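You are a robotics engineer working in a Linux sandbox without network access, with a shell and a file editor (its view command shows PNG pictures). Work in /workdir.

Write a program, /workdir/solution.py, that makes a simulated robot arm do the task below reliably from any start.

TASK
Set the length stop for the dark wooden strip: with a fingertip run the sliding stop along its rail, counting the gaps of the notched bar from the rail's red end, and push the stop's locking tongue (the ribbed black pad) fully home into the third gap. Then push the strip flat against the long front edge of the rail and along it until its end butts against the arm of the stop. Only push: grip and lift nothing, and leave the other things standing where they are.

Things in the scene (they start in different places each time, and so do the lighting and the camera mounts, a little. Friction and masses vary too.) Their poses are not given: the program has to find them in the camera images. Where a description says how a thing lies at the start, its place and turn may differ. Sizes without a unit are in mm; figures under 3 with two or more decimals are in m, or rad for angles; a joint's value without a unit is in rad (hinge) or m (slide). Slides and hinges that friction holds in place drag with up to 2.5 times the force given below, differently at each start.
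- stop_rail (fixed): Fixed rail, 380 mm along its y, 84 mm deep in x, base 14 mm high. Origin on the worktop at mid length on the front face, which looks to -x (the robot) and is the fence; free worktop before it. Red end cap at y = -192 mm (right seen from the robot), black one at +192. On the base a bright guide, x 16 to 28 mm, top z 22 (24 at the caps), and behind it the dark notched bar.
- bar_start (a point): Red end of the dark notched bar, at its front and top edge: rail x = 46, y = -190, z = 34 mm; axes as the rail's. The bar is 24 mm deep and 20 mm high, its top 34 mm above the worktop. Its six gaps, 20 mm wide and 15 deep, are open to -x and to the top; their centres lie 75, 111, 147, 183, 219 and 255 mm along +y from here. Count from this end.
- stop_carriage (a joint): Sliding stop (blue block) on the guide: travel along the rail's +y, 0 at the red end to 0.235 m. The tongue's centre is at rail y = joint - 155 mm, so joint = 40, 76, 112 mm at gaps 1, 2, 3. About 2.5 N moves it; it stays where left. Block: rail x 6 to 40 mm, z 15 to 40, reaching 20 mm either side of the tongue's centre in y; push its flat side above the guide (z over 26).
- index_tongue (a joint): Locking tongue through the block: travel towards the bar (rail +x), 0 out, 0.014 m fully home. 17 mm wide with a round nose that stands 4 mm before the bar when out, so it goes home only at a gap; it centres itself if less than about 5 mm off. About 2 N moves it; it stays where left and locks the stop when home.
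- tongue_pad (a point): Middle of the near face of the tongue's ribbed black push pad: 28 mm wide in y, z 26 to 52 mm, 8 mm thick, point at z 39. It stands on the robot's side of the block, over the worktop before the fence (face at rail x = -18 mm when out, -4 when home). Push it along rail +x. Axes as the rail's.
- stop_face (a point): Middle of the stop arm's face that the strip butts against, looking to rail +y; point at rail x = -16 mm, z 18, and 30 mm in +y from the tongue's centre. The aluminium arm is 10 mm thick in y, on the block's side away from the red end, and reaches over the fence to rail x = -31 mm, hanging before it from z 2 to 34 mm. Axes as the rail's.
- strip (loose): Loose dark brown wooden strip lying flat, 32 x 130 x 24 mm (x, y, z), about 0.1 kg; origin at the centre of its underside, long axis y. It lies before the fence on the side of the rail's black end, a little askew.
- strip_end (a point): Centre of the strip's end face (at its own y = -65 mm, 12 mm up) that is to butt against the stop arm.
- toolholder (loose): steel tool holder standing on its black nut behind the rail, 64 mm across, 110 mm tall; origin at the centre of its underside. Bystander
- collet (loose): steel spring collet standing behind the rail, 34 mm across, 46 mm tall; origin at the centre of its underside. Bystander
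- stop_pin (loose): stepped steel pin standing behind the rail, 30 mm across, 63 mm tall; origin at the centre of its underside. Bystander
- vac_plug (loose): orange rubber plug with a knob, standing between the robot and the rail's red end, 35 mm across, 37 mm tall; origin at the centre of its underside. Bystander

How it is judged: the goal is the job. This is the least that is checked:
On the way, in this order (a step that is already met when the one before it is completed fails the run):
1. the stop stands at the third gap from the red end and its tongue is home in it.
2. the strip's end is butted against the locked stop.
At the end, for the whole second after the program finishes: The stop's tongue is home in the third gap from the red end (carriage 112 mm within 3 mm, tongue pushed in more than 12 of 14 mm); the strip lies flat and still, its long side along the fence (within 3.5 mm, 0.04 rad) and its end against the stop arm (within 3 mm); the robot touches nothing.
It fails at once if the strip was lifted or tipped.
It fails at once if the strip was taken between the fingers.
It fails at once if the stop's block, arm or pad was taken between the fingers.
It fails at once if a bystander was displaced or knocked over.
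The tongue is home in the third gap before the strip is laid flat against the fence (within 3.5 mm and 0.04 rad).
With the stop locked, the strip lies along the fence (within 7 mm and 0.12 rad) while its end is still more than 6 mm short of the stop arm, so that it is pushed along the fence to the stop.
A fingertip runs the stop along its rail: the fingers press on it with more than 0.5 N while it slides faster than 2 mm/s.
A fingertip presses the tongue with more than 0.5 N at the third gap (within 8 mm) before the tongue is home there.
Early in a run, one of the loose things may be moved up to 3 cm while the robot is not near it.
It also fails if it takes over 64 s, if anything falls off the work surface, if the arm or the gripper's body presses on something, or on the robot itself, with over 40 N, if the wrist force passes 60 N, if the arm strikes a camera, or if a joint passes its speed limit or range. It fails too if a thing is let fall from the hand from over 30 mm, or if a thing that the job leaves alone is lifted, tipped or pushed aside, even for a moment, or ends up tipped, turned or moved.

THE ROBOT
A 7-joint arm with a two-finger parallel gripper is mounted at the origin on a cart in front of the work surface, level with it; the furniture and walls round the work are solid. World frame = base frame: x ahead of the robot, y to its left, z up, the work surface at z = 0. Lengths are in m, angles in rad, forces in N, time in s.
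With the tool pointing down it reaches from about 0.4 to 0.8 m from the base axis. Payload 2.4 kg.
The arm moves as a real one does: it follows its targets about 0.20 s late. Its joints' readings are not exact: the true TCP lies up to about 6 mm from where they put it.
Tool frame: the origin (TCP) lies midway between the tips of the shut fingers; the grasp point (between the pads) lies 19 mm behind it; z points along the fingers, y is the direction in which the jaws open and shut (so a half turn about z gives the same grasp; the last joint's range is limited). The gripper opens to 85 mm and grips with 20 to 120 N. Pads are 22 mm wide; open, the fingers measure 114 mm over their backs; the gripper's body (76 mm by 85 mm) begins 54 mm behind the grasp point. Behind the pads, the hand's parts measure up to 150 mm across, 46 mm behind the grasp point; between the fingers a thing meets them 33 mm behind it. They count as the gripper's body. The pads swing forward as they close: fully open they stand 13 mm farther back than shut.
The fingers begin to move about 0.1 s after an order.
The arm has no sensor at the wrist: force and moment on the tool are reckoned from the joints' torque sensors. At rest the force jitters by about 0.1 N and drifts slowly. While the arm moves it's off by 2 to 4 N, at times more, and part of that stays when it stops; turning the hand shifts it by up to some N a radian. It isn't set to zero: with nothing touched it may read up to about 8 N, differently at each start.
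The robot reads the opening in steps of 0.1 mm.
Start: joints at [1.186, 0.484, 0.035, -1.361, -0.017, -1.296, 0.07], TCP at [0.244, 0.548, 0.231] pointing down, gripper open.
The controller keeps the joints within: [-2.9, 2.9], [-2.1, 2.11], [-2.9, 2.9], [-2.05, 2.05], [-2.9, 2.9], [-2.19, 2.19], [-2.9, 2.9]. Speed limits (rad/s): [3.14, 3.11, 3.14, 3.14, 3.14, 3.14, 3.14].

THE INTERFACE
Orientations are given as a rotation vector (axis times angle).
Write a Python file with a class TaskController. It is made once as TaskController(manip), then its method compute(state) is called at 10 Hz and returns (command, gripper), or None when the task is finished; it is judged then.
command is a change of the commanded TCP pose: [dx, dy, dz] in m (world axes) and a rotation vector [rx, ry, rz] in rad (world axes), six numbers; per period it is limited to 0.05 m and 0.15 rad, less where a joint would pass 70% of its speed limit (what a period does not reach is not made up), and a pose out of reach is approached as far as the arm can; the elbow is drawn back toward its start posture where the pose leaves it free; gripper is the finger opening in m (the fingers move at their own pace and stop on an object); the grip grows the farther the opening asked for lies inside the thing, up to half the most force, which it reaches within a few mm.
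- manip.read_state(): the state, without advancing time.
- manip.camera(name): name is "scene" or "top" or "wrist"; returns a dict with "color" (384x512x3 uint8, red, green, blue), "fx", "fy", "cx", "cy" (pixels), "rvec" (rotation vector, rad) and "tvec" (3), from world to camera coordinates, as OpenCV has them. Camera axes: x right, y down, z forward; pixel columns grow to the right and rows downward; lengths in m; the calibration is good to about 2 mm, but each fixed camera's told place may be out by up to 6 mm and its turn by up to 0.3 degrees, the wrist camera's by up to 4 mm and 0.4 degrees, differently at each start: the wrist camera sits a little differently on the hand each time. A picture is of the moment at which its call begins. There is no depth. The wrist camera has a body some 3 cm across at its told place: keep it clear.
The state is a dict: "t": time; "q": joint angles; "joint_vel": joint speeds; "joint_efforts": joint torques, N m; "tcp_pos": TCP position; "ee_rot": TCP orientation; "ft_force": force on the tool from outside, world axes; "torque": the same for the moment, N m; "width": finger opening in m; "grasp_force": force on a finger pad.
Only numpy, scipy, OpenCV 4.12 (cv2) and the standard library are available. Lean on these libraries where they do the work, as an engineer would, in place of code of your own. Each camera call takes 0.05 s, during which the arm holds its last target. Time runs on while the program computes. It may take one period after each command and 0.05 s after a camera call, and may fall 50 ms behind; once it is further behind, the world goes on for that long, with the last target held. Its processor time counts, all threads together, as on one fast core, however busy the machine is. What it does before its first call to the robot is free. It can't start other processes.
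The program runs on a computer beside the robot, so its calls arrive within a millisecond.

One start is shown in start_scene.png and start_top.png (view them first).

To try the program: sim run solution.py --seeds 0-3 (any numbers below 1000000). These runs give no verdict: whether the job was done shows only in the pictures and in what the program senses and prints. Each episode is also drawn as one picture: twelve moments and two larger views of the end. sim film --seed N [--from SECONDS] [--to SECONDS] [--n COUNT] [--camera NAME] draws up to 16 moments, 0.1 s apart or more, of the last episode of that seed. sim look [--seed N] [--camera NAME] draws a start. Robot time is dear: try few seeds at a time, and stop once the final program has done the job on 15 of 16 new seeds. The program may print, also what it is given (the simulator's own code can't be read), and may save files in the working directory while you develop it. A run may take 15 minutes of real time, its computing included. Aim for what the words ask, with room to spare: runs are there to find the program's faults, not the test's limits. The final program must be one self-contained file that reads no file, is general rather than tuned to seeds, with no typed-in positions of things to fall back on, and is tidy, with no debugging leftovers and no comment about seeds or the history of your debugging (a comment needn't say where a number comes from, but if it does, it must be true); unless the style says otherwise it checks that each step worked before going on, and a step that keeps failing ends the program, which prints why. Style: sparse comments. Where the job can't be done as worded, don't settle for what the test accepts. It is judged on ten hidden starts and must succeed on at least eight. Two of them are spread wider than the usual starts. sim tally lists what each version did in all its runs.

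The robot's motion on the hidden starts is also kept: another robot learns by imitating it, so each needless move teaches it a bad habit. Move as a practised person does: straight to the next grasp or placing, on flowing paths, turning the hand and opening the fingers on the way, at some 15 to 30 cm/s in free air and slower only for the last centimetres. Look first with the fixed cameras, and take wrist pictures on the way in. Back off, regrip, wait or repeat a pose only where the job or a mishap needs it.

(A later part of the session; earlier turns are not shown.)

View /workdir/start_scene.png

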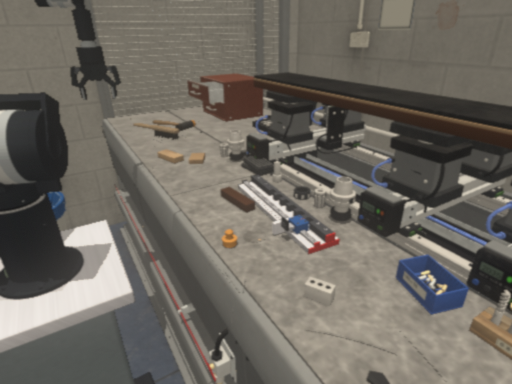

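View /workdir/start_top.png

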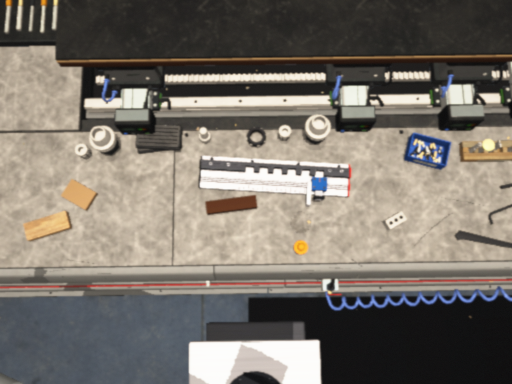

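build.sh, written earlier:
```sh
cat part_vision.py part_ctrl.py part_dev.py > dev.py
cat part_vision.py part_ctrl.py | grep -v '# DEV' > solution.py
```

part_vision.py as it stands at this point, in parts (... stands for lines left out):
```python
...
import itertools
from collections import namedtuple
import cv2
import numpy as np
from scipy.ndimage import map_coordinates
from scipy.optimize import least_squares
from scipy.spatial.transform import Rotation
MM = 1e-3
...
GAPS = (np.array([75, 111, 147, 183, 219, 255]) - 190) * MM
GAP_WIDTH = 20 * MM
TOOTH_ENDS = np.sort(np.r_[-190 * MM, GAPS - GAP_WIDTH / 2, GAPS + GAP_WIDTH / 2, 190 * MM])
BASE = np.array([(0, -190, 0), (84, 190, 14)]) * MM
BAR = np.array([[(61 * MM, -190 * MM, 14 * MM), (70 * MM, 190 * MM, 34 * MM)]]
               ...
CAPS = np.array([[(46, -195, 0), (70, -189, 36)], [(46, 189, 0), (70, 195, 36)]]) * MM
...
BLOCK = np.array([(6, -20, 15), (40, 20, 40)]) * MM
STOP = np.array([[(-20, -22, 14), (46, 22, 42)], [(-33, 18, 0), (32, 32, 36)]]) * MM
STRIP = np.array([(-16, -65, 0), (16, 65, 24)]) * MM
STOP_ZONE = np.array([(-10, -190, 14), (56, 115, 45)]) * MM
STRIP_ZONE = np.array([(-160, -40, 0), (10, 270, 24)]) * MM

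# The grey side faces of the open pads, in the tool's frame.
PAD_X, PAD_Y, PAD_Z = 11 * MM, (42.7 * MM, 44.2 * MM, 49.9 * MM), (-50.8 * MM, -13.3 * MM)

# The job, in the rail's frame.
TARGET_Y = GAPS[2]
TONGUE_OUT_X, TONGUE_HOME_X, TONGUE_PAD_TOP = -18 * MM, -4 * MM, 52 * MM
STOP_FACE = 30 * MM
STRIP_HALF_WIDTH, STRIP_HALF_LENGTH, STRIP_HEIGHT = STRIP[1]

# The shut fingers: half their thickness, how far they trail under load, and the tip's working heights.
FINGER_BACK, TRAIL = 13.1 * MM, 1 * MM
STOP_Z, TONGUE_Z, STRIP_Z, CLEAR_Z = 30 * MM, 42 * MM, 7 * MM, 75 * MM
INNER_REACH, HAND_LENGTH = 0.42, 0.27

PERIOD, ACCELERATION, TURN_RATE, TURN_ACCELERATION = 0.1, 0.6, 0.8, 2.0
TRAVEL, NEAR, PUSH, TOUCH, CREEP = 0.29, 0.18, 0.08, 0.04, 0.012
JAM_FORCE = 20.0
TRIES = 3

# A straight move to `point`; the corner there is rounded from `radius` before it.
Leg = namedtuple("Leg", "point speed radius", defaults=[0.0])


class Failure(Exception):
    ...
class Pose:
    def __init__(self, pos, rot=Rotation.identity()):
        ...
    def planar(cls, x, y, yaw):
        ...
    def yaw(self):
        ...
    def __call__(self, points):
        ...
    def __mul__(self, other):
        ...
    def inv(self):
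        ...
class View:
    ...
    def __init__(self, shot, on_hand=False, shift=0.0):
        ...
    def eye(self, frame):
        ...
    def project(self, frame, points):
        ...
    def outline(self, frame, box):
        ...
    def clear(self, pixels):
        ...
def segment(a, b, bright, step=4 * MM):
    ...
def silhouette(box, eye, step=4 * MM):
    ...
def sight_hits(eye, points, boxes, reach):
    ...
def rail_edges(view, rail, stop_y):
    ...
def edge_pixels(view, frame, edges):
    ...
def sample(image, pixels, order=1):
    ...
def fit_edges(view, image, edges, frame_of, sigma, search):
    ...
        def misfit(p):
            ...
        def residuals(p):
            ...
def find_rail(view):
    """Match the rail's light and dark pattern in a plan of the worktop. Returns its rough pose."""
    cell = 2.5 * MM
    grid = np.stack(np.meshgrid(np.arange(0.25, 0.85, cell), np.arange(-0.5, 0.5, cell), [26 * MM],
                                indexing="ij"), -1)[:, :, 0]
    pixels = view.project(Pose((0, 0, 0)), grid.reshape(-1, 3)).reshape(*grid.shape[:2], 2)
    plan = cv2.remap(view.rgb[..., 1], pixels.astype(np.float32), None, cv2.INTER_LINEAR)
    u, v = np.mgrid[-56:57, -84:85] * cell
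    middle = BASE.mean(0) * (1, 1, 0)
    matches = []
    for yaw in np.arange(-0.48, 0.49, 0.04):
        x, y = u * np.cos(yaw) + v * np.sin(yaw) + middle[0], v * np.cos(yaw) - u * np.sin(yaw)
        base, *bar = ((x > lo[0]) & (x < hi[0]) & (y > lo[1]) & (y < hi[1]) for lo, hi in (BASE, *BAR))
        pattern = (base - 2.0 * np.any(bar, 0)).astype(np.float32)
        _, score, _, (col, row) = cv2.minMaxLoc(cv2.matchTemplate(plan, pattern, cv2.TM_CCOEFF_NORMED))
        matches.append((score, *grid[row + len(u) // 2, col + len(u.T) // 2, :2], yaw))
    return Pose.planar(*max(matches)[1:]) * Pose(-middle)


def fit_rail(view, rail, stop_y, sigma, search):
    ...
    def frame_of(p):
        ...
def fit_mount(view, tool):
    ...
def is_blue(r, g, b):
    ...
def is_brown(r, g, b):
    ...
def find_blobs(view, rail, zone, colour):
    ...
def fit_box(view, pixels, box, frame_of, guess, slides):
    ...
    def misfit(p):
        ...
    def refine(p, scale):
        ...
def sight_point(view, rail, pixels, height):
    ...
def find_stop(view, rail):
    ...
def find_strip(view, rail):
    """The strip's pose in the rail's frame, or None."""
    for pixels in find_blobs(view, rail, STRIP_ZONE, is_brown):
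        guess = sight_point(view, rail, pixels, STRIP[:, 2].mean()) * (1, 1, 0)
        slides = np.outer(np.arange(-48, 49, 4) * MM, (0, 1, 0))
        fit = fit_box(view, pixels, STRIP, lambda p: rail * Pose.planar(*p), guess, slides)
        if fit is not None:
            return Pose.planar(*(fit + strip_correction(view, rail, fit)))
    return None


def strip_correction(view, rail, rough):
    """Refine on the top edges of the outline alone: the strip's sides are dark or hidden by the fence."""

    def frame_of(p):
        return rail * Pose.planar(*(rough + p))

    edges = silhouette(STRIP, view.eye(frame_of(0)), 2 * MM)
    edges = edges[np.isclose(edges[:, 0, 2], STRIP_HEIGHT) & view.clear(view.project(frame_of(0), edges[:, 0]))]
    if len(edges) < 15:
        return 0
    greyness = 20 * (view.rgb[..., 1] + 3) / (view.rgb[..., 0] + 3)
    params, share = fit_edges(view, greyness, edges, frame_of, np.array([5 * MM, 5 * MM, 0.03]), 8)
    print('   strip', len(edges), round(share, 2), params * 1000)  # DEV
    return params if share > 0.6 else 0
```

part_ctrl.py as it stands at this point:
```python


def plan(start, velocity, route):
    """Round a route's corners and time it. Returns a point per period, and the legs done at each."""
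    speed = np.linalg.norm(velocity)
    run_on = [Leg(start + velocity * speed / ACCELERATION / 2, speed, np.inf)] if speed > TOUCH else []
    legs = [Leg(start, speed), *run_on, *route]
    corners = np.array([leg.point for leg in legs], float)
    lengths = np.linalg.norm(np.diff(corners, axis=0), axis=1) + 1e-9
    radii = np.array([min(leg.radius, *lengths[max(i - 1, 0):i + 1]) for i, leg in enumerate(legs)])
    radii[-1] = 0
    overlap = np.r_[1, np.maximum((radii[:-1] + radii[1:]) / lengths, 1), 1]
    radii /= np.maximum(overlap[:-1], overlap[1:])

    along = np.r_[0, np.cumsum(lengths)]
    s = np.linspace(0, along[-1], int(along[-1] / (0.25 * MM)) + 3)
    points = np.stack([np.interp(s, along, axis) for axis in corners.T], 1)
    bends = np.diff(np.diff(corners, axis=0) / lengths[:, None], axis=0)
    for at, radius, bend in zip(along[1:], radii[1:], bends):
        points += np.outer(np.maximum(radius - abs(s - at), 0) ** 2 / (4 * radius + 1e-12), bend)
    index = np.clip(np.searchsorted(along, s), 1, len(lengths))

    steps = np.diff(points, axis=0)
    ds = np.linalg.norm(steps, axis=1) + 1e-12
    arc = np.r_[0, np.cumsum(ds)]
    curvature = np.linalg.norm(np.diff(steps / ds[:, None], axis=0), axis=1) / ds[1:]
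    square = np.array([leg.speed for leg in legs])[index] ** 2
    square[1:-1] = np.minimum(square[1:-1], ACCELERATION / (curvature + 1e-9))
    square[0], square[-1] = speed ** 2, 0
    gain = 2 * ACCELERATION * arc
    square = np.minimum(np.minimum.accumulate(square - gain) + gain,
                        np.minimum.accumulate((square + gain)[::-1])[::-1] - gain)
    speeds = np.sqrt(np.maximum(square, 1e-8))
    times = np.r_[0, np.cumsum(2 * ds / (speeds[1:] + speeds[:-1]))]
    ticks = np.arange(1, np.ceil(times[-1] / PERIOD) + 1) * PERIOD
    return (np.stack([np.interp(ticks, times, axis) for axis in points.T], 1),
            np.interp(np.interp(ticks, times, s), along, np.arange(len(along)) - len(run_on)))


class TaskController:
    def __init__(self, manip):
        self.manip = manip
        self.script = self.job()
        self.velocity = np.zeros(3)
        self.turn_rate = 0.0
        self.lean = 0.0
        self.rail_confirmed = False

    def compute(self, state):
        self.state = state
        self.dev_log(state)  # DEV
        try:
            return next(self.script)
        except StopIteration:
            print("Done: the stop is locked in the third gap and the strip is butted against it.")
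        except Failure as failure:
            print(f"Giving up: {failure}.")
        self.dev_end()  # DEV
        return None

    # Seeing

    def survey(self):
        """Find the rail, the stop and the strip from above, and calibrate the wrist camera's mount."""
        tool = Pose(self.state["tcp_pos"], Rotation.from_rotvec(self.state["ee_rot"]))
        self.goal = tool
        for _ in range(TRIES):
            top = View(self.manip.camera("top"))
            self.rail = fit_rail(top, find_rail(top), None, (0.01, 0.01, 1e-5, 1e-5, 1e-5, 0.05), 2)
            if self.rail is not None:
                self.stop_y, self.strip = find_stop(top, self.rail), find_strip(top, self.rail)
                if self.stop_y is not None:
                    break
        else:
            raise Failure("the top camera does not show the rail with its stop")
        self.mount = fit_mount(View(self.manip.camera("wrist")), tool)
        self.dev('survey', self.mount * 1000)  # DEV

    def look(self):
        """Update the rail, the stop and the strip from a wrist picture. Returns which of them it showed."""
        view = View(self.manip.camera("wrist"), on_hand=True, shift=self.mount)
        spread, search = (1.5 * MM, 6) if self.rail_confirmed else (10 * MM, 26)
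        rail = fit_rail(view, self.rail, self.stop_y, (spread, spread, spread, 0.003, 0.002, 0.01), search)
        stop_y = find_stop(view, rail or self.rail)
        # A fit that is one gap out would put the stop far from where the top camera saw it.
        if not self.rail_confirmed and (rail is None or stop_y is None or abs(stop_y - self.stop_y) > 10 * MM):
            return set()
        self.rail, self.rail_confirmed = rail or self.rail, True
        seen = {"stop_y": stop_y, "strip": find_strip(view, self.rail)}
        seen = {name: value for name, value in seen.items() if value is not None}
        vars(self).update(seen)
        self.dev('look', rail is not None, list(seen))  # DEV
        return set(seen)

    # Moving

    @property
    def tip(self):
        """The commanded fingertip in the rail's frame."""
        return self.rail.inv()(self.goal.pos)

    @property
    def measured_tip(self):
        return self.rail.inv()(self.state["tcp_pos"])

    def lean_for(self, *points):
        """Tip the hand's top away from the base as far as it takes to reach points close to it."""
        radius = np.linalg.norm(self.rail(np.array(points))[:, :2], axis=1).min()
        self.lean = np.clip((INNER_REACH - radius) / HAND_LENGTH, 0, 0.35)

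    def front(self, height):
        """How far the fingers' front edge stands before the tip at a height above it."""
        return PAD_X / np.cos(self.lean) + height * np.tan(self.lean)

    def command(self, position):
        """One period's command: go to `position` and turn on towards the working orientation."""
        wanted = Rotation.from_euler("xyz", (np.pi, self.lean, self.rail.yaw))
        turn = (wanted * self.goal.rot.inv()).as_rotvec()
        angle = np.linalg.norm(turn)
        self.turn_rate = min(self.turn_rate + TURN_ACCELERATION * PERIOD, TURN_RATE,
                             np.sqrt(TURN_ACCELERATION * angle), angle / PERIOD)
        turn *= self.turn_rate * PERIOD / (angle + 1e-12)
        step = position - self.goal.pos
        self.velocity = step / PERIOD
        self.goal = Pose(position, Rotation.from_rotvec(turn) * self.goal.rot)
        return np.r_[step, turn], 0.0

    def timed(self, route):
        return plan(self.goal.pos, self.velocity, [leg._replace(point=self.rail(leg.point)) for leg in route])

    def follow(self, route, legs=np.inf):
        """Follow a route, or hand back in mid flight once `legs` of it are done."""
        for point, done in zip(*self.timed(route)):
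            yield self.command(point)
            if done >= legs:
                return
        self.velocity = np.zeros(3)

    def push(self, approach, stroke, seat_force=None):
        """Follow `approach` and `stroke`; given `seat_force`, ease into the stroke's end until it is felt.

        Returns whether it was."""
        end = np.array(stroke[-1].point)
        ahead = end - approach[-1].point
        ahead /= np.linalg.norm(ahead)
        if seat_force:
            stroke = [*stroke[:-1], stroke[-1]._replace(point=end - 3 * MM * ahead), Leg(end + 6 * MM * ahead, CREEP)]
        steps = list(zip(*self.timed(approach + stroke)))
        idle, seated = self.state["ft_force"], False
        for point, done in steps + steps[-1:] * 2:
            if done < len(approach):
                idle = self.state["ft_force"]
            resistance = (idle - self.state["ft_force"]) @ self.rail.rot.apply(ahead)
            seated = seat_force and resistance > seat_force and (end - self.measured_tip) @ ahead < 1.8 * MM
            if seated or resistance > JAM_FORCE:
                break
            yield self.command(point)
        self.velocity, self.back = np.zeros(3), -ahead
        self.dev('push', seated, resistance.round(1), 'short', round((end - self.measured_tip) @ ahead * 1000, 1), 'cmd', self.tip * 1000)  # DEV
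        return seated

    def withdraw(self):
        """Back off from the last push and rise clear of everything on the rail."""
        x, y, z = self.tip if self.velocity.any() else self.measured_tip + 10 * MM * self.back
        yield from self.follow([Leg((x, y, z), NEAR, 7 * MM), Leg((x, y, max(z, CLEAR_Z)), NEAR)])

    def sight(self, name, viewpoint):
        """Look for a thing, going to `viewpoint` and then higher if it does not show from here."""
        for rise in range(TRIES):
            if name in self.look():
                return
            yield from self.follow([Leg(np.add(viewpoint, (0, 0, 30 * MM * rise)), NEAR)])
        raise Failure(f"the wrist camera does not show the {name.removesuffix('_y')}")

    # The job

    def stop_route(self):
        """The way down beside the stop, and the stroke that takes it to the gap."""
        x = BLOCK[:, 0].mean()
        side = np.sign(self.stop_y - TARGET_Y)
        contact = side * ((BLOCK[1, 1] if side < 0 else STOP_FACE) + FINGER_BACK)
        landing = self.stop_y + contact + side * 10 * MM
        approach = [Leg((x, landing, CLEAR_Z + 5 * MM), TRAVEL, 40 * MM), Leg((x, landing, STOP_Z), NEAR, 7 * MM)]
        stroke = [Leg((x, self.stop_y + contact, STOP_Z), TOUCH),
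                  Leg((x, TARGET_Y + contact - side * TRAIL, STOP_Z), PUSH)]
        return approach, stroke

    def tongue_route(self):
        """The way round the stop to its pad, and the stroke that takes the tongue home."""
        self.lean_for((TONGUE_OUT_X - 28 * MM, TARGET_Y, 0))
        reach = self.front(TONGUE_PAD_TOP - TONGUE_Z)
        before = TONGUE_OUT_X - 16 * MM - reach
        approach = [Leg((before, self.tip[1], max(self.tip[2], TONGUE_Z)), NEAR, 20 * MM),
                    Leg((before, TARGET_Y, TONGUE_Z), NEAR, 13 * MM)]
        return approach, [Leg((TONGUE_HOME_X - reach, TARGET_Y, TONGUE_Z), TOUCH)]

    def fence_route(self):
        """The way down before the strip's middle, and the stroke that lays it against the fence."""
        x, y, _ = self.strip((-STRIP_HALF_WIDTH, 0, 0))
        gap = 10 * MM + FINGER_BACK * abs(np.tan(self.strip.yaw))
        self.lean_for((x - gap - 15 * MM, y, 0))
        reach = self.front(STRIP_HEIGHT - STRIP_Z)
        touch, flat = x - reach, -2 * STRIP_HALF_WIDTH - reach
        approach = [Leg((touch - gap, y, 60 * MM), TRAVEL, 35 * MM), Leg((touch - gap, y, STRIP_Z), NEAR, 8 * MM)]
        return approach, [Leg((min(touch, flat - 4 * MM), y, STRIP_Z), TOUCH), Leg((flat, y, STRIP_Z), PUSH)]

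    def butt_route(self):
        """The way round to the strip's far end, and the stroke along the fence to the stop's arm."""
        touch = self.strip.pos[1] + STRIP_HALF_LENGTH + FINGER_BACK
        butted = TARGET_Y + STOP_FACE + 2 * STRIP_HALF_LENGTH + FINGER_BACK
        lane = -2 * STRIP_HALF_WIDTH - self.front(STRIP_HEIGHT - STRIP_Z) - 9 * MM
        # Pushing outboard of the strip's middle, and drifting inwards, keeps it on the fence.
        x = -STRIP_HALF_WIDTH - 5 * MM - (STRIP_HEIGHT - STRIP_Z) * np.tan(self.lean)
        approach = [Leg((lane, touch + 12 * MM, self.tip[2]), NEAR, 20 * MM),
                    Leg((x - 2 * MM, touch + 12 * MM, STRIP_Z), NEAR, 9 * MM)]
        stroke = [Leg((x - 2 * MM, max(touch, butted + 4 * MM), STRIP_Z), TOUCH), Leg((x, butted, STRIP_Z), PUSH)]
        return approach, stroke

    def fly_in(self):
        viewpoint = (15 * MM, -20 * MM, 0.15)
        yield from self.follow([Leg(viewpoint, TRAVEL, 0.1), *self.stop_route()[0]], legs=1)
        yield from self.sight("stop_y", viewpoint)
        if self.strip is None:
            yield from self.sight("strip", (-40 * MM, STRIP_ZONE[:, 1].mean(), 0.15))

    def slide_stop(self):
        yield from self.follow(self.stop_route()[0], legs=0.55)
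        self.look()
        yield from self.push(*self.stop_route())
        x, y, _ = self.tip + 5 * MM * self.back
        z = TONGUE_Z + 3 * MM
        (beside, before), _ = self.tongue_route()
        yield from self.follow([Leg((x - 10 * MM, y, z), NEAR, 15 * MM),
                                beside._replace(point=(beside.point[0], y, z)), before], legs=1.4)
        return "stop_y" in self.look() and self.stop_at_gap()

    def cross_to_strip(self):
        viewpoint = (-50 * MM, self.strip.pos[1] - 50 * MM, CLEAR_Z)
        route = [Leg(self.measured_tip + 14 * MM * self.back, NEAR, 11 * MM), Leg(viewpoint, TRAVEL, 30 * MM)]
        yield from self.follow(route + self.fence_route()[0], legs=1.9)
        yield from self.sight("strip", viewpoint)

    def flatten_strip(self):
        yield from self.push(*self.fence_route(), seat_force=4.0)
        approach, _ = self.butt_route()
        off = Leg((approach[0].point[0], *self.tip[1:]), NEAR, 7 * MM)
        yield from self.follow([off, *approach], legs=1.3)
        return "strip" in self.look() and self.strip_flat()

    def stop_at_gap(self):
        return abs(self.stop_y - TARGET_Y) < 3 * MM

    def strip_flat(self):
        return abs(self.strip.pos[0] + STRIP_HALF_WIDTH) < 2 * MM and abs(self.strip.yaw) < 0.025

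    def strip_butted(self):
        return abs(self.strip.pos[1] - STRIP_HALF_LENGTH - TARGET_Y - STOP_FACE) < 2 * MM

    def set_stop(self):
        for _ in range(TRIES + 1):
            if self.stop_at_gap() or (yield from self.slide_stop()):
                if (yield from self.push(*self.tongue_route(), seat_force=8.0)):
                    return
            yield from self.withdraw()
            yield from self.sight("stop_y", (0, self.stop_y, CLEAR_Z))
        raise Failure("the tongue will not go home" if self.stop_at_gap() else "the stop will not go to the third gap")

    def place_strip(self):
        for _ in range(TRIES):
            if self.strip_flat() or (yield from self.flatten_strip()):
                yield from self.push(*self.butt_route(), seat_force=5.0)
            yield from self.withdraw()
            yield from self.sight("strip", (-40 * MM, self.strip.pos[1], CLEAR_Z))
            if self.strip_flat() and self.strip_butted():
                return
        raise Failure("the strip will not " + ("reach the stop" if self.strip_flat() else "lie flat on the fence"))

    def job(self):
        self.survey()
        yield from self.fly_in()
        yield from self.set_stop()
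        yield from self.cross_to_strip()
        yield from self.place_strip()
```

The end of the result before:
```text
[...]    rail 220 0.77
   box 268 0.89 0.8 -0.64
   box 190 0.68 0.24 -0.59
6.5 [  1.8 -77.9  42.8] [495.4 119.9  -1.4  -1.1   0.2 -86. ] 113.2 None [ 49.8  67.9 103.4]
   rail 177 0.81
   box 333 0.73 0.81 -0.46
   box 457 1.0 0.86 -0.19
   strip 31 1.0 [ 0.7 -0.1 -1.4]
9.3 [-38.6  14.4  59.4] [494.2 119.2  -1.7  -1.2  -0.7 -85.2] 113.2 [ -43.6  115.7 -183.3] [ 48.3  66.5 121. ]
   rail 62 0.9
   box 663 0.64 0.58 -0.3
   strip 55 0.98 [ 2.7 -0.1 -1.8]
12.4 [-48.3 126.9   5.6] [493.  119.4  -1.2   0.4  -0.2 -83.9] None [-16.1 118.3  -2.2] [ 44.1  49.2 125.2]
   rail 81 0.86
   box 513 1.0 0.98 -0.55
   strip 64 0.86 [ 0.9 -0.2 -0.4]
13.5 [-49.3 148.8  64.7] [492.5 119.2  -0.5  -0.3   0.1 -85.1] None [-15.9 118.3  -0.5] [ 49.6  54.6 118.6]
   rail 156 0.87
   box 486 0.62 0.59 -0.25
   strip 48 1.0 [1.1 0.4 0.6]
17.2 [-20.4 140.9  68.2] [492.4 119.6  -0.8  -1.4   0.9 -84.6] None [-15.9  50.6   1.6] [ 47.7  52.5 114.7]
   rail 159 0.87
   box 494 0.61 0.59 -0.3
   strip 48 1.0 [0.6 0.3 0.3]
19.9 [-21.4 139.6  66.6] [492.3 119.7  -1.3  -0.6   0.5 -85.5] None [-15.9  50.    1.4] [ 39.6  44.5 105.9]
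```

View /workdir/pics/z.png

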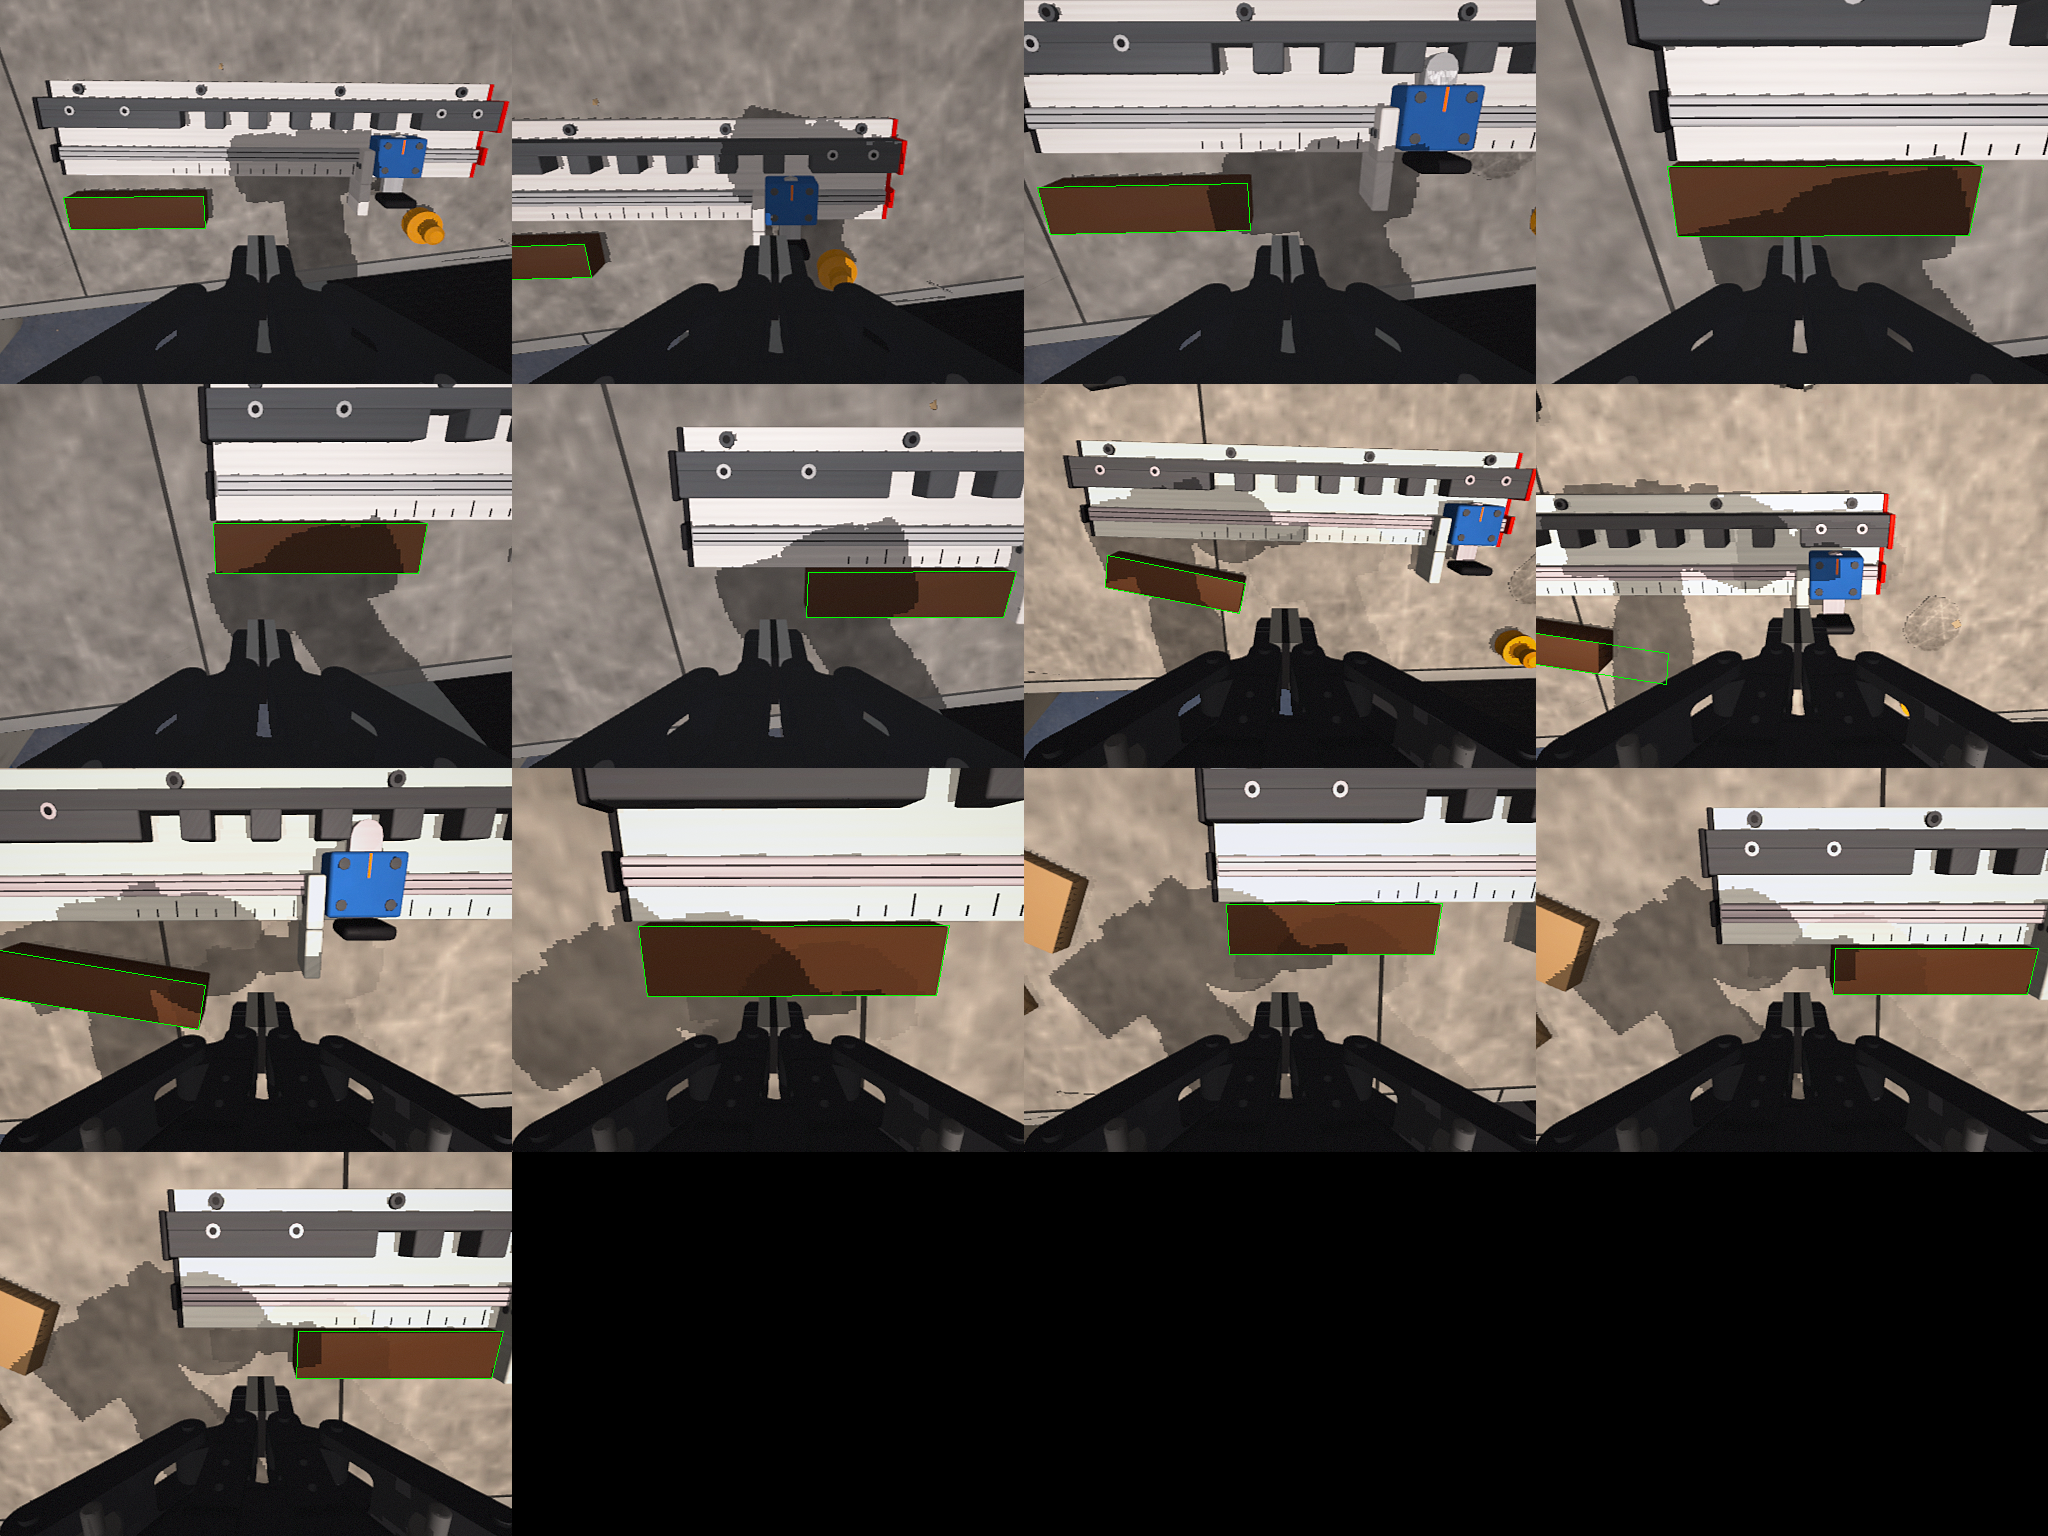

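```bash
cd /workdir; python3 - <<'E'
def rep(a,b):
    global s
    assert s.count(a)==1,(s.count(a),a)
    s=s.replace(a,b)
s=open('part_vision.py').read()
rep('''        slides = np.outer(np.arange(-48, 49, 4) * MM, (0, 1, 0))
        fit = fit_box(view, pixels, STRIP, lambda p: rail * Pose.planar(*p), guess, slides)
        if fit is not None:
            return Pose.planar(*(fit + strip_correction(view, rail, fit)))
''','''        slides = np.outer(np.arange(-65, 66, 5) * MM, (0, 1, 0))
        fit = fit_box(view, pixels, STRIP, lambda p: rail * Pose.planar(*p), guess, slides)
        if fit is not None and (strip := refine_strip(view, rail, fit)):
            return strip
''')
rep("def strip_correction(","def refine_strip(")
rep("        return 0\n","        return None\n")
rep("return params if share > 0.6 else 0","return Pose.planar(*(rough + params)) if share > 0.65 else None")
rep("FINGER_BACK, TRAIL = 13.1 * MM, 1 * MM","FINGER_BACK, TRAIL = 13.3 * MM, 0.6 * MM")
rep("JAM_FORCE = 20.0\n","JAM_FORCE, TONGUE_SEAT_FORCE, STRIP_SEAT_FORCE = 22.0, 3.8, 0.9\n")
open('part_vision.py','w').write(s)

s=open('part_ctrl.py').read()
a=s.index("    def survey(");b=s.index("    # Moving")
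s=s[:a]+'''    def survey(self):
        """Find the rail, the stop and the strip from above, and calibrate the wrist camera's mount."""
        self.goal = Pose(self.state["tcp_pos"], Rotation.from_rotvec(self.state["ee_rot"]))
        top = View(self.manip.camera("top"))
        for rough in find_rail(top):
            self.rail = fit_rail(top, rough, None, (0.01, 0.01, 1e-5, 1e-5, 1e-5, 0.05), 2)
            self.stop_y = self.rail and find_stop(top, self.rail)
            if self.stop_y is not None:
                break
        else:
            raise Failure("the top camera does not show the rail with its stop")
        self.strip = find_strip(top, self.rail)
        self.mount = fit_mount(View(self.manip.camera("wrist")), self.goal)
        self.dev('survey', self.mount * 1000)  # DEV

    def wrist_view(self):
        return View(self.manip.camera("wrist"), on_hand=True, shift=self.mount)

    def confirm_rail(self):
        """Carry the rail's pose over from the top camera to the hand. Returns whether that worked."""
        view = self.wrist_view()
        rail = fit_rail(view, self.rail, self.stop_y, (0.01, 0.01, 0.01, 0.005, 0.005, 0.02), 26)
        stop_y = rail and find_stop(view, rail)
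        # A fit that is one gap out would put the stop far from where the top camera saw it.
        if stop_y is None or abs(stop_y - self.stop_y) > 10 * MM:
            return False
        self.rail, self.stop_y = rail, stop_y
        self.dev('confirm')  # DEV
        return True

    def track_rail(self):
        view = self.wrist_view()
        self.rail = fit_rail(view, self.rail, self.stop_y, (2 * MM, 2 * MM, MM, 0.005, 0.005, 0.005), 8) or self.rail
        return view

    def see_stop(self):
        stop_y = find_stop(self.track_rail(), self.rail)
        self.stop_y = self.stop_y if stop_y is None else stop_y
        self.dev('see_stop', stop_y is not None)  # DEV
        return stop_y is not None

    def see_strip(self):
        strip = find_strip(self.track_rail(), self.rail)
        self.strip = strip or self.strip
        self.dev('see_strip', strip is not None)  # DEV
        return strip is not None

    def search(self, see, name, viewpoint):
        """Look for a thing, going to `viewpoint` and then higher if it does not show from here."""
        for rise in range(TRIES + 1):
            if see():
                return
            yield from self.follow([Leg(np.add(viewpoint, (0, 0, 25 * MM * rise)), NEAR)])
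        raise Failure(f"the wrist camera does not show the {name}")

'''+s[b:]
rep("        self.rail_confirmed = False\n","")
a=s.index("    def push(");b=s.index("    def withdraw(")
s=s[:a]+'''    def push(self, approach, stroke, seat_force=None):
        """Follow `approach`, then `stroke` unless it jams. Returns how far short of its end the tip stopped.

        Given `seat_force`, ease into the end until the finger pads feel that much; if they never do,
        the distance returned is infinite."""
        end = np.array(stroke[-1].point)
        ahead = end - approach[-1].point
        ahead /= np.linalg.norm(ahead)
        if seat_force:
            stroke = [*stroke[:-1], stroke[-1]._replace(point=end - 4 * MM * ahead), Leg(end + 6 * MM * ahead, CREEP)]
        steps = list(zip(*self.timed(approach + stroke)))
        idle = self.state["ft_force"]
        for point, done in steps + steps[-1:] * 2:
            if done < len(approach):
                idle = self.state["ft_force"]
            short = (end - self.measured_tip) @ ahead
            resistance = (idle - self.state["ft_force"]) @ self.rail.rot.apply(ahead)
            if resistance > JAM_FORCE or (seat_force and self.state["grasp_force"] > seat_force and short < 4 * MM):
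                break
            yield self.command(point)
        else:
            short = np.inf if seat_force else short
        self.velocity, self.back = np.zeros(3), -ahead
        self.dev('push', resistance.round(1), round(self.state["grasp_force"], 1), 'short', round(short * 1000, 1), 'cmd', self.tip * 1000)  # DEV
        return short

'''+s[b:]
a=s.index("    def sight(");b=s.index("    # The job")
s=s[:a]+s[b:]
rep('''        x = BLOCK[:, 0].mean()
        side = np.sign(self.stop_y - TARGET_Y)
        contact = side * ((BLOCK[1, 1] if side < 0 else STOP_FACE) + FINGER_BACK)
''','''        if self.stop_y < TARGET_Y:
            side, x, face, z = -1, BLOCK[:, 0].mean(), BLOCK[1, 1], BLOCK_Z
        else:
            side, x, face, z = 1, 0.0, STOP_FACE, ARM_Z
        contact = side * (face + FINGER_BACK)
''')
rep('''Leg((x, landing, STOP_Z), NEAR, 7 * MM)]
        stroke = [Leg((x, self.stop_y + contact, STOP_Z), TOUCH),
                  Leg((x, TARGET_Y + contact - side * TRAIL, STOP_Z), PUSH)]''','''Leg((x, landing, z), NEAR, 7 * MM)]
        stroke = [Leg((x, self.stop_y + contact, z), TOUCH), Leg((x, TARGET_Y + contact - side * TRAIL, z), PUSH)]''')
rep('''        yield from self.sight("stop_y", viewpoint)
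        if self.strip is None:
            yield from self.sight("strip", (-40 * MM, STRIP_ZONE[:, 1].mean(), 0.15))''','''        yield from self.search(self.confirm_rail, "rail with its stop", viewpoint)
        if self.strip is None:
            yield from self.search(self.see_strip, "strip", (-40 * MM, STRIP_ZONE[:, 1].mean(), 0.15))''')
rep("        self.look()\n","        self.see_stop()\n")
rep('"stop_y" in self.look()','self.see_stop()')
rep('"strip" in self.look()','self.see_strip()')
rep('self.sight("strip", viewpoint)','self.search(self.see_strip, "strip", viewpoint)')
rep('self.sight("stop_y", (0','self.search(self.see_stop, "stop", (0')
rep('self.sight("strip", (-40','self.search(self.see_strip, "strip", (-40')
rep("seat_force=4.0","STRIP_SEAT_FORCE");rep("seat_force=5.0","STRIP_SEAT_FORCE")
rep("seat_force=8.0)):","TONGUE_SEAT_FORCE)) < 1.5 * MM:")
rep("max(touch, butted + 4 * MM)","max(touch, butted + 5 * MM)");rep("min(touch, flat - 4 * MM)","min(touch, flat - 5 * MM)")
rep("        return abs(self.strip.pos[1] - STRIP_HALF_LENGTH - TARGET_Y - STOP_FACE) < 2 * MM","        return abs(self.strip.pos[1] - STRIP_HALF_LENGTH - TARGET_Y - STOP_FACE) < TONGUE_PLAY + MM")
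rep("        yield from self.place_strip()\n","        yield from self.place_strip()\n        yield from self.dev_inspect()  # DEV\n")
open('part_ctrl.py','w').write(s)

s=open('part_vision.py').read()
rep("STOP_Z, TONGUE_Z, STRIP_Z, CLEAR_Z = 30 * MM, 42","BLOCK_Z, ARM_Z, TONGUE_Z, STRIP_Z, CLEAR_Z = 30 * MM, 26 * MM, 42")
rep("STOP_FACE = 30 * MM\n","TONGUE_PLAY, STOP_FACE = 1.5 * MM, 30 * MM\n")
rep("Returns its rough pose.","Returns rough poses, best first.")
rep("    return Pose.planar(*max(matches)[1:]) * Pose(-middle)","    print('   matches', np.round(sorted(matches)[::-1], 2)[[0,1,2,5,8]].tolist())  # DEV\n    return [Pose.planar(*match[1:]) * Pose(-middle) for match in sorted(matches, reverse=True)]")
open('part_vision.py','w').write(s)
E
cat >> part_dev.py <<'E'
INSPECT = True
def dev_inspect(s):
    print('job ended at', round(s.state['t'], 1))
    if INSPECT:
        s.lean = 0
        yield from s.follow([Leg((-.03, -.0, .075), NEAR)])
        yield from s.follow([Leg((-.03, -.0, .0751), .0003)])
        s.see_stop(); s.see_strip()
TaskController.dev_inspect = dev_inspect
E
sh build.sh; sim run dev.py --seeds 1,2,6,7
```

```text
seed 1: ran (18.71 s, 0.11 s of it while the program computed)
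  peaks (forces smoothed over 0.04 s; joint_speed as a share of its limit): {'wrist_N': 12.4, 'joint_speed': 0.22}
  printed:
       matches [[0.52, 0.52, -0.02, 0.12], [0.48, 0.52, -0.02, 0.16], [0.4, 0.52, -0.02, 0.08], [0.29, 0.52, -0.09, 0.04], [0.23, 0.6, -0.25, -0.2]]
       rail 321 0.93
       box 58 0.97 0.88 -0.26
       box 123 1.0 0.91 0.16
       strip 48 1.0 [-1.4 -1.5  0.2]
       mount 0.88
    0.0 survey [-1.6  1.2 -0.6] | tip [-153.1  601.1  231.2] rail [475.7 -27.2  -0.   -0.   -0.  133.6] joint 14.6 strip [-43.5 133.2  21.1] lean 0.00
       rail 343 0.9
       box 219 0.54 0.59 -1.33
    2.6 confirm | tip [ -3.6  39.2 155.8] rail [480.4 -39.6  -0.8  -0.6  -0.1 118.4] joint 17.5 strip [-43.5 133.2  21.1] lean 0.00
       rail 242 0.93
       box 227 0.76 0.84 -1.08
    3.3 see_stop True | tip [ 17.3 -98.3 116.3] rail [481.3 -39.1  -0.9  -0.5   0.  118.3] joint 16.6 strip [-43.5 133.2  21.1] lean 0.00
    6.1 push 4.9 2.0 short 5.0 cmd [ 23.  -75.7  30. ] | tip [ 21.5 -78.3  30. ] rail [481.3 -39.1  -0.9  -0.5   0.  118.3] joint 16.6 strip [-43.5 133.2  21.1] lean 0.00
       rail 219 0.76
       box 261 0.89 0.76 -1.09
    6.6 see_stop True | tip [  1.9 -77.6  43.1] rail [481.4 -39.4  -1.1  -0.9   0.5 118.3] joint 111.2 strip [-43.5 133.2  21.1] lean 0.00
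    8.7 push 9.8 4.1 short 0.2 cmd [-11.5 -43.   42. ] | tip [-15.2 -43.4  42. ] rail [481.4 -39.4  -1.1  -0.9   0.5 118.3] joint 111.2 strip [-43.5 133.2  21.1] lean 0.00
       rail 174 0.7
       box 464 1.0 0.9 -0.04
       strip 38 1.0 [ 0.7 -0.3  0.2]
    9.6 see_strip True | tip [-39.9  38.7  63.8] rail [480.6 -39.9  -1.2  -1.   -1.2 118.3] joint 111.2 strip [-42.9 136.3  20.1] lean 0.11
    11.5 push 2.3 1.1 short 1.1 cmd [-43.3 136.    7. ] | tip [-46.  136.    7.1] rail [480.6 -39.9  -1.2  -1.   -1.2 118.3] joint 111.2 strip [-42.9 136.3  20.1] lean 0.11
       rail 57 0.86
       box 682 0.54 0.49 -0.52
       strip 55 1.0 [ 5.8 -0.1 23.6]
    12.0 see_strip True | tip [-51.5 148.7   6.8] rail [479.9 -40.1  -1.3  -0.1   0.1 119.3] joint 111.2 strip [-16.1 136.2  -3.5] lean 0.11
    14.7 push 6.2 2.3 short -0.6 cmd [-22.8 126.8   7. ] | tip [-22.8 129.7   7.1] rail [479.9 -40.1  -1.3  -0.1   0.1 119.3] joint 111.2 strip [-16.1 136.2  -3.5] lean 0.11
       rail 171 0.87
       box 500 0.54 0.53 -1.31
       strip 47 1.0 [  7.5   0.7 -20.7]
    15.6 see_strip True | tip [-22.  139.8  67.5] rail [479.8 -40.   -1.3  -0.3   0.  118.5] joint 111.2 strip [-16.2  50.2   1.9] lean 0.11
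    job ended at 15.6
       rail 243 0.78
       box 288 0.65 0.7 -0.61
    17.3 see_stop True | tip [-31.1   0.3  75.3] rail [480.9 -39.9  -1.5  -0.2   1.2 118.5] joint 110.4 strip [-16.2  50.2   1.9] lean 0.00
       rail 243 0.77
       box 475 0.62 0.6 -0.3
       strip 64 1.0 [ 0.8 -0.3 -0.7]
    17.3 see_strip True | tip [-31.1   0.4  75.4] rail [480.9 -39.9  -1.6  -0.2   1.  118.7] joint 110.4 strip [-16.1  50.6  -0.4] lean 0.00
    Done: the stop is locked in the third gap and the strip is butted against it.
    7369c7 q4min -2.03
seed 2: ran (18.28 s, 0.18 s of it while the program computed)
  peaks (forces smoothed over 0.04 s; joint_speed as a share of its limit): {'wrist_N': 18.14, 'joint_speed': 0.22}
  printed:
       matches [[0.45, 0.57, -0.05, -0.12], [0.39, 0.57, -0.05, -0.16], [0.36, 0.57, -0.05, -0.08], [0.28, 0.58, 0.05, -0.0], [0.24, 0.57, 0.16, 0.08]]
       rail 316 0.9
       box 56 0.98 0.88 -0.18
       box 117 1.0 0.9 -0.03
       strip 48 1.0 [-2.  -0.6 -1.6]
       mount 0.9
    0.0 survey [1.7 2.3 0.7] | tip [-357.4  555.5  231.2] rail [ 529.7  -47.4    0.     0.    -0.  -124.4] joint 32.6 strip [-39.2 104.6 -93.3] lean 0.00
       rail 357 0.88
       box 214 0.69 0.75 -0.79
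    2.9 confirm | tip [ -5.3  11.1 150.5] rail [ 524.7  -54.2   -0.1   -0.9   -0.  -143.4] joint 34.0 strip [-39.2 104.6 -93.3] lean 0.00
       rail 243 0.88
       box 157 0.87 0.67 -0.79
    3.4 see_stop True | tip [ 25.9 -95.2 115. ] rail [ 525.8  -53.1   -0.1   -0.7   -0.2 -144.6] joint 33.4 strip [-39.2 104.6 -93.3] lean 0.00
    6.0 push 4.4 1.8 short 1.5 cmd [ 23.  -75.7  30. ] | tip [ 22.  -75.8  29.9] rail [ 525.8  -53.1   -0.1   -0.7   -0.2 -144.6] joint 33.4 strip [-39.2 104.6 -93.3] lean 0.00
       rail 223 0.72
       box 250 0.88 0.74 -1.29
    6.5 see_stop True | tip [  2.6 -78.8  43.2] rail [ 525.   -52.1   -0.3   -0.1    0.4 -144.8] joint 111.5 strip [-39.2 104.6 -93.3] lean 0.00
    8.7 push 10.1 5.3 short 0.1 cmd [-10.3 -43.   42. ] | tip [-15.1 -42.6  41.9] rail [ 525.   -52.1   -0.3   -0.1    0.4 -144.8] joint 111.5 strip [-39.2 104.6 -93.3] lean 0.00
       rail 212 0.82
       box 471 1.0 0.9 -0.35
       strip 48 1.0 [ 0.7 -0.9 -0.5]
    9.5 see_strip True | tip [-38.2  12.8  61.5] rail [ 524.   -52.3   -1.1   -1.3    1.1 -143. ] joint 111.5 strip [-37.2 103.6 -91.8] lean 0.00
    11.4 push 6.6 3.0 short 1.4 cmd [-40.7 105.1   7. ] | tip [-44.4 105.    7. ] rail [ 524.   -52.3   -1.1   -1.3    1.1 -143. ] joint 111.5 strip [-37.2 103.6 -91.8] lean 0.00
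       rail 80 0.75
       box 638 0.63 0.54 -0.35
       strip 55 0.75 [ 3.3 -0.2 -5. ]
    11.9 see_strip True | tip [-49.9 116.8   6.6] rail [ 523.1  -52.    -1.1   -0.5    0.1 -142.4] joint 111.5 strip [-16.  105.2  -2.8] lean 0.00
    14.2 push 5.4 2.0 short -0.1 cmd [-20.9 126.9   7. ] | tip [-20.9 130.2   7.1] rail [ 523.1  -52.    -1.1   -0.5    0.1 -142.4] joint 111.5 strip [-16.  105.2  -2.8] lean 0.00
       rail 162 0.89
       box 472 0.61 0.57 -0.81
       strip 48 1.0 [ 0.7  0.3 -0.5]
    15.1 see_strip True | tip [-19.8 140.9  67.1] rail [ 522.5  -52.3   -0.9   -0.2    0.5 -142.5] joint 111.5 strip [-16.   50.3  -4.1] lean 0.00
    job ended at 15.1
       rail 244 0.81
       box 293 0.74 0.82 -0.46
    16.9 see_stop True | tip [-31.8   0.2  75.5] rail [ 524.2  -52.8   -1.2   -0.4    1.2 -142.5] joint 110.5 strip [-16.   50.3  -4.1] lean 0.00
       rail 244 0.82
       box 471 0.62 0.6 -0.27
       strip 64 0.98 [ 0.8 -0.   0. ]
    16.9 see_strip True | tip [-31.8   0.2  75.7] rail [ 524.2  -52.8   -1.4   -0.7    1.  -142.5] joint 110.5 strip [-15.7  50.6  -1.2] lean 0.00
    Done: the stop is locked in the third gap and the strip is butted against it.
    95e044 q4min -1.938
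seed 6: ran (22.6 s)
  peaks (forces smoothed over 0.04 s; joint_speed as a share of its limit): {'wrist_N': 13.27, 'joint_speed': 0.22}
  printed:
       matches [[0.51, 0.52, 0.0, -0.04], [0.45, 0.52, 0.0, -0.0], [0.41, 0.52, 0.0, -0.08], [0.29, 0.52, 0.11, 0.08], [0.24, 0.5, 0.25, 0.16]]
       rail 323 0.93
       box 50 1.0 0.81 0.06
       box 117 1.0 0.89 -0.68
       strip 48 1.0 [-1.4 -1.6 -1.1]
       mount 0.9
    0.0 survey [ 2.4  0.4 -3.2] | tip [-256.6  535.6  231.2] rail [481.5   3.9  -0.    0.   -0.  -35.1] joint 54.4 strip [-40.4 127.9  72.4] lean 0.00
       rail 334 0.93
       box 211 0.72 0.77 -0.55
    2.5 confirm | tip [-10.9  27.6 155.8] rail [480.8   1.9  -0.7  -0.7  -0.3 -54. ] joint 54.3 strip [-40.4 127.9  72.4] lean 0.00
       rail 269 0.88
       box 191 0.91 0.86 -0.01
    3.0 see_stop True | tip [ 20.1 -77.5 120.3] rail [481.6   2.1  -0.9  -0.6   0.2 -53.5] joint 54.5 strip [-40.4 127.9  72.4] lean 0.00
    5.3 push 7.2 3.2 short 6.1 cmd [ 23.  -75.7  30. ] | tip [ 22.2 -79.6  29.9] rail [481.6   2.1  -0.9  -0.6   0.2 -53.5] joint 54.5 strip [-40.4 127.9  72.4] lean 0.00
       rail 229 0.76
       box 261 0.89 0.76 -0.84
    5.8 see_stop True | tip [  0.9 -78.4  42.9] rail [481.9   1.9  -1.1  -0.5   0.7 -53.9] joint 109.8 strip [-40.4 127.9  72.4] lean 0.00
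    7.7 push 8.3 4.2 short 3.4 cmd [-14. -43.  42.] | tip [-18.4 -42.5  41.8] rail [481.9   1.9  -1.1  -0.5   0.7 -53.9] joint 109.8 strip [-40.4 127.9  72.4] lean 0.00
       rail 238 0.82
       box 303 0.83 0.93 -0.2
    8.3 see_stop True | tip [-27.8 -42.2  67.6] rail [481.6   1.6  -1.4  -0.8   0.7 -53.8] joint 110.3 strip [-40.4 127.9  72.4] lean 0.00
    10.1 push 7.5 4.0 short 1.6 cmd [-12. -43.  42.] | tip [-16.6 -42.9  41.9] rail [481.6   1.6  -1.4  -0.8   0.7 -53.8] joint 110.3 strip [-40.4 127.9  72.4] lean 0.00
       rail 239 0.82
       box 304 0.84 0.94 -0.12
    10.8 see_stop True | tip [-26.4 -42.9  67.5] rail [481.6   1.7  -1.5  -0.9   0.6 -53.7] joint 110.4 strip [-40.4 127.9  72.4] lean 0.00
    12.7 push 9.6 3.9 short 0.0 cmd [-10.9 -43.   42. ] | tip [-15.  -42.9  41.9] rail [481.6   1.7  -1.5  -0.9   0.6 -53.7] joint 110.4 strip [-40.4 127.9  72.4] lean 0.00
       rail 172 0.83
       box 515 0.97 0.97 -0.26
       strip 47 1.0 [ 0.7 -0.4  0.3]
    13.6 see_strip True | tip [-40.7  38.6  64.1] rail [481.1   1.7  -1.6   0.   -0.6 -54. ] joint 110.4 strip [-39.5 129.   72.6] lean 0.00
    15.5 push 3.1 2.0 short 1.1 cmd [-40.9 127.8   7. ] | tip [-44.1 127.9   7. ] rail [481.1   1.7  -1.6   0.   -0.6 -54. ] joint 110.4 strip [-39.5 129.   72.6] lean 0.00
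       rail 56 0.89
       box 663 0.63 0.55 -0.21
       strip 55 1.0 [ 3.  -0.   0.5]
    16.0 see_strip True | tip [-50.2 139.7   6.4] rail [480.5   1.7  -1.3   0.8  -0.1 -53. ] joint 110.4 strip [-16.1 127.8  -1.9] lean 0.00
    18.6 push 4.2 2.1 short -1.2 cmd [-20.9 126.7   7. ] | tip [-20.9 129.1   7. ] rail [480.5   1.7  -1.3   0.8  -0.1 -53. ] joint 110.4 strip [-16.1 127.8  -1.9] lean 0.00
       rail 155 0.88
       box 492 0.6 0.58 -0.27
       strip 48 1.0 [0.6 0.4 1.1]
    19.4 see_strip True | tip [-19.9 139.4  68. ] rail [480.1   1.9  -1.3  -0.2   0.3 -53.5] joint 110.4 strip [-16.   50.1   0.7] lean 0.00
    job ended at 19.4
       rail 232 0.84
       box 300 0.73 0.81 -0.51
    21.2 see_stop True | tip [-31.1   0.6  75.3] rail [481.1   1.7  -1.5   0.2   1.4 -53.5] joint 110.3 strip [-16.   50.1   0.7] lean 0.00
       rail 232 0.85
       box 484 0.62 0.61 -0.29
       strip 64 1.0 [0.7 0.  0.8]
    21.2 see_strip True | tip [-31.1   0.5  75.4] rail [481.2   1.7  -1.6   0.    1.1 -53.6] joint 110.3 strip [-16.   50.4   0.8] lean 0.00
    Done: the stop is locked in the third gap and the strip is butted against it.
    e2861d q4min -2.009
seed 7: ran (17.88 s, 0.18 s of it while the program computed)
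  peaks (forces smoothed over 0.04 s; joint_speed as a share of its limit): {'wrist_N': 18.0, 'joint_speed': 0.2}
  printed:
       matches [[0.55, 0.54, 0.06, -0.08], [0.45, 0.54, 0.06, -0.12], [0.44, 0.54, 0.06, -0.04], [0.3, 0.54, 0.17, 0.04], [0.22, 0.54, 0.24, 0.12]]
       rail 321 0.95
       box 53 1.0 0.84 0.28
       box 123 1.0 0.91 -0.09
       strip 48 1.0 [-1.5 -2.  -0.8]
       mount 0.89
    0.0 survey [ 0.1 -0.1 -1.4] | tip [-295.6  463.5  231.2] rail [501.4  62.5  -0.    0.   -0.  -80.2] joint 16.2 strip [-36.4  93.7 121. ] lean 0.00
       rail 333 0.9
       box 216 0.71 0.76 -0.7
    2.5 confirm | tip [-10.3  13.5 153.9] rail [500.   57.5  -0.7  -2.    0.5 -95.9] joint 16.5 strip [-36.4  93.7 121. ] lean 0.00
       rail 223 0.98
       box 153 0.88 0.65 -0.4
    3.1 see_stop True | tip [  25.7 -118.1  111.2] rail [500.7  58.   -1.   -0.3   0.1 -97.1] joint 16.6 strip [-36.4  93.7 121. ] lean 0.00
    5.9 push 3.3 1.9 short 1.0 cmd [ 23.  -75.7  30. ] | tip [ 22.6 -75.8  29.8] rail [500.7  58.   -1.   -0.3   0.1 -97.1] joint 16.6 strip [-36.4  93.7 121. ] lean 0.00
       rail 223 0.75
       box 272 0.89 0.8 -0.75
    6.4 see_stop True | tip [  1.3 -79.3  43.2] rail [500.8  58.   -1.1  -0.9   0.8 -96.5] joint 112.9 strip [-36.4  93.7 121. ] lean 0.00
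    8.6 push 11.3 5.4 short 0.0 cmd [-10.4 -43.   42. ] | tip [-15.  -42.8  41.9] rail [500.8  58.   -1.1  -0.9   0.8 -96.5] joint 112.9 strip [-36.4  93.7 121. ] lean 0.00
       rail 176 0.82
       box 487 1.0 0.94 -0.11
       strip 46 1.0 [ 0.6 -0.4 -0.6]
    9.4 see_strip True | tip [-41.1  10.1  61.9] rail [500.3  57.7  -1.5  -0.7  -0.2 -96. ] joint 112.9 strip [-35.   95.1 117.9] lean 0.00
    11.3 push 4.8 3.0 short 0.6 cmd [-40.   93.3   7. ] | tip [-43.6  93.3   7. ] rail [500.3  57.7  -1.5  -0.7  -0.2 -96. ] joint 112.9 strip [-35.   95.1 117.9] lean 0.00
       rail 77 0.84
       box 653 0.63 0.55 -0.21
       strip 55 1.0 [2.9 0.  1. ]
    11.8 see_strip True | tip [-50.7 104.1   6.7] rail [500.2  58.   -1.4  -0.8   0.3 -95.5] joint 112.9 strip [-16.2  93.4  -1.1] lean 0.00
    13.8 push 3.6 1.7 short 1.0 cmd [-20.9 128.7   7. ] | tip [-20.9 131.3   7.1] rail [500.2  58.   -1.4  -0.8   0.3 -95.5] joint 112.9 strip [-16.2  93.4  -1.1] lean 0.00
       rail 157 0.88
       box 480 0.61 0.58 -0.35
       strip 48 1.0 [0.6 0.2 1.1]
    14.7 see_strip True | tip [-19.8 142.3  67.9] rail [499.4  57.9  -1.4  -0.6   0.8 -95.7] joint 112.9 strip [-16.   51.3  -0.3] lean 0.00
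    job ended at 14.7
       rail 242 0.82
       box 297 0.74 0.82 -0.36
    16.5 see_stop True | tip [-30.8   0.5  75.3] rail [500.1  57.7  -1.6  -0.8   1.6 -95.8] joint 111.8 strip [-16.   51.3  -0.3] lean 0.00
       rail 243 0.82
       box 477 0.62 0.6 -0.29
       strip 64 1.0 [ 0.6 -0.1 -1.6]
    16.5 see_strip True | tip [-30.8   0.5  75.4] rail [500.1  57.7  -1.7  -0.9   1.5 -95.9] joint 111.8 strip [-15.8  52.   -0.7] lean 0.00
    Done: the stop is locked in the third gap and the strip is butted against it.
    4374b6 q4min -1.965
seed 1 drawn, picture: /workdir/pics/film_16_1.png
seed 2 drawn, picture: /workdir/pics/film_16_2.png
seed 6 drawn, picture: /workdir/pics/film_16_6.png
seed 7 drawn, picture: /workdir/pics/film_16_7.png
4 run
```

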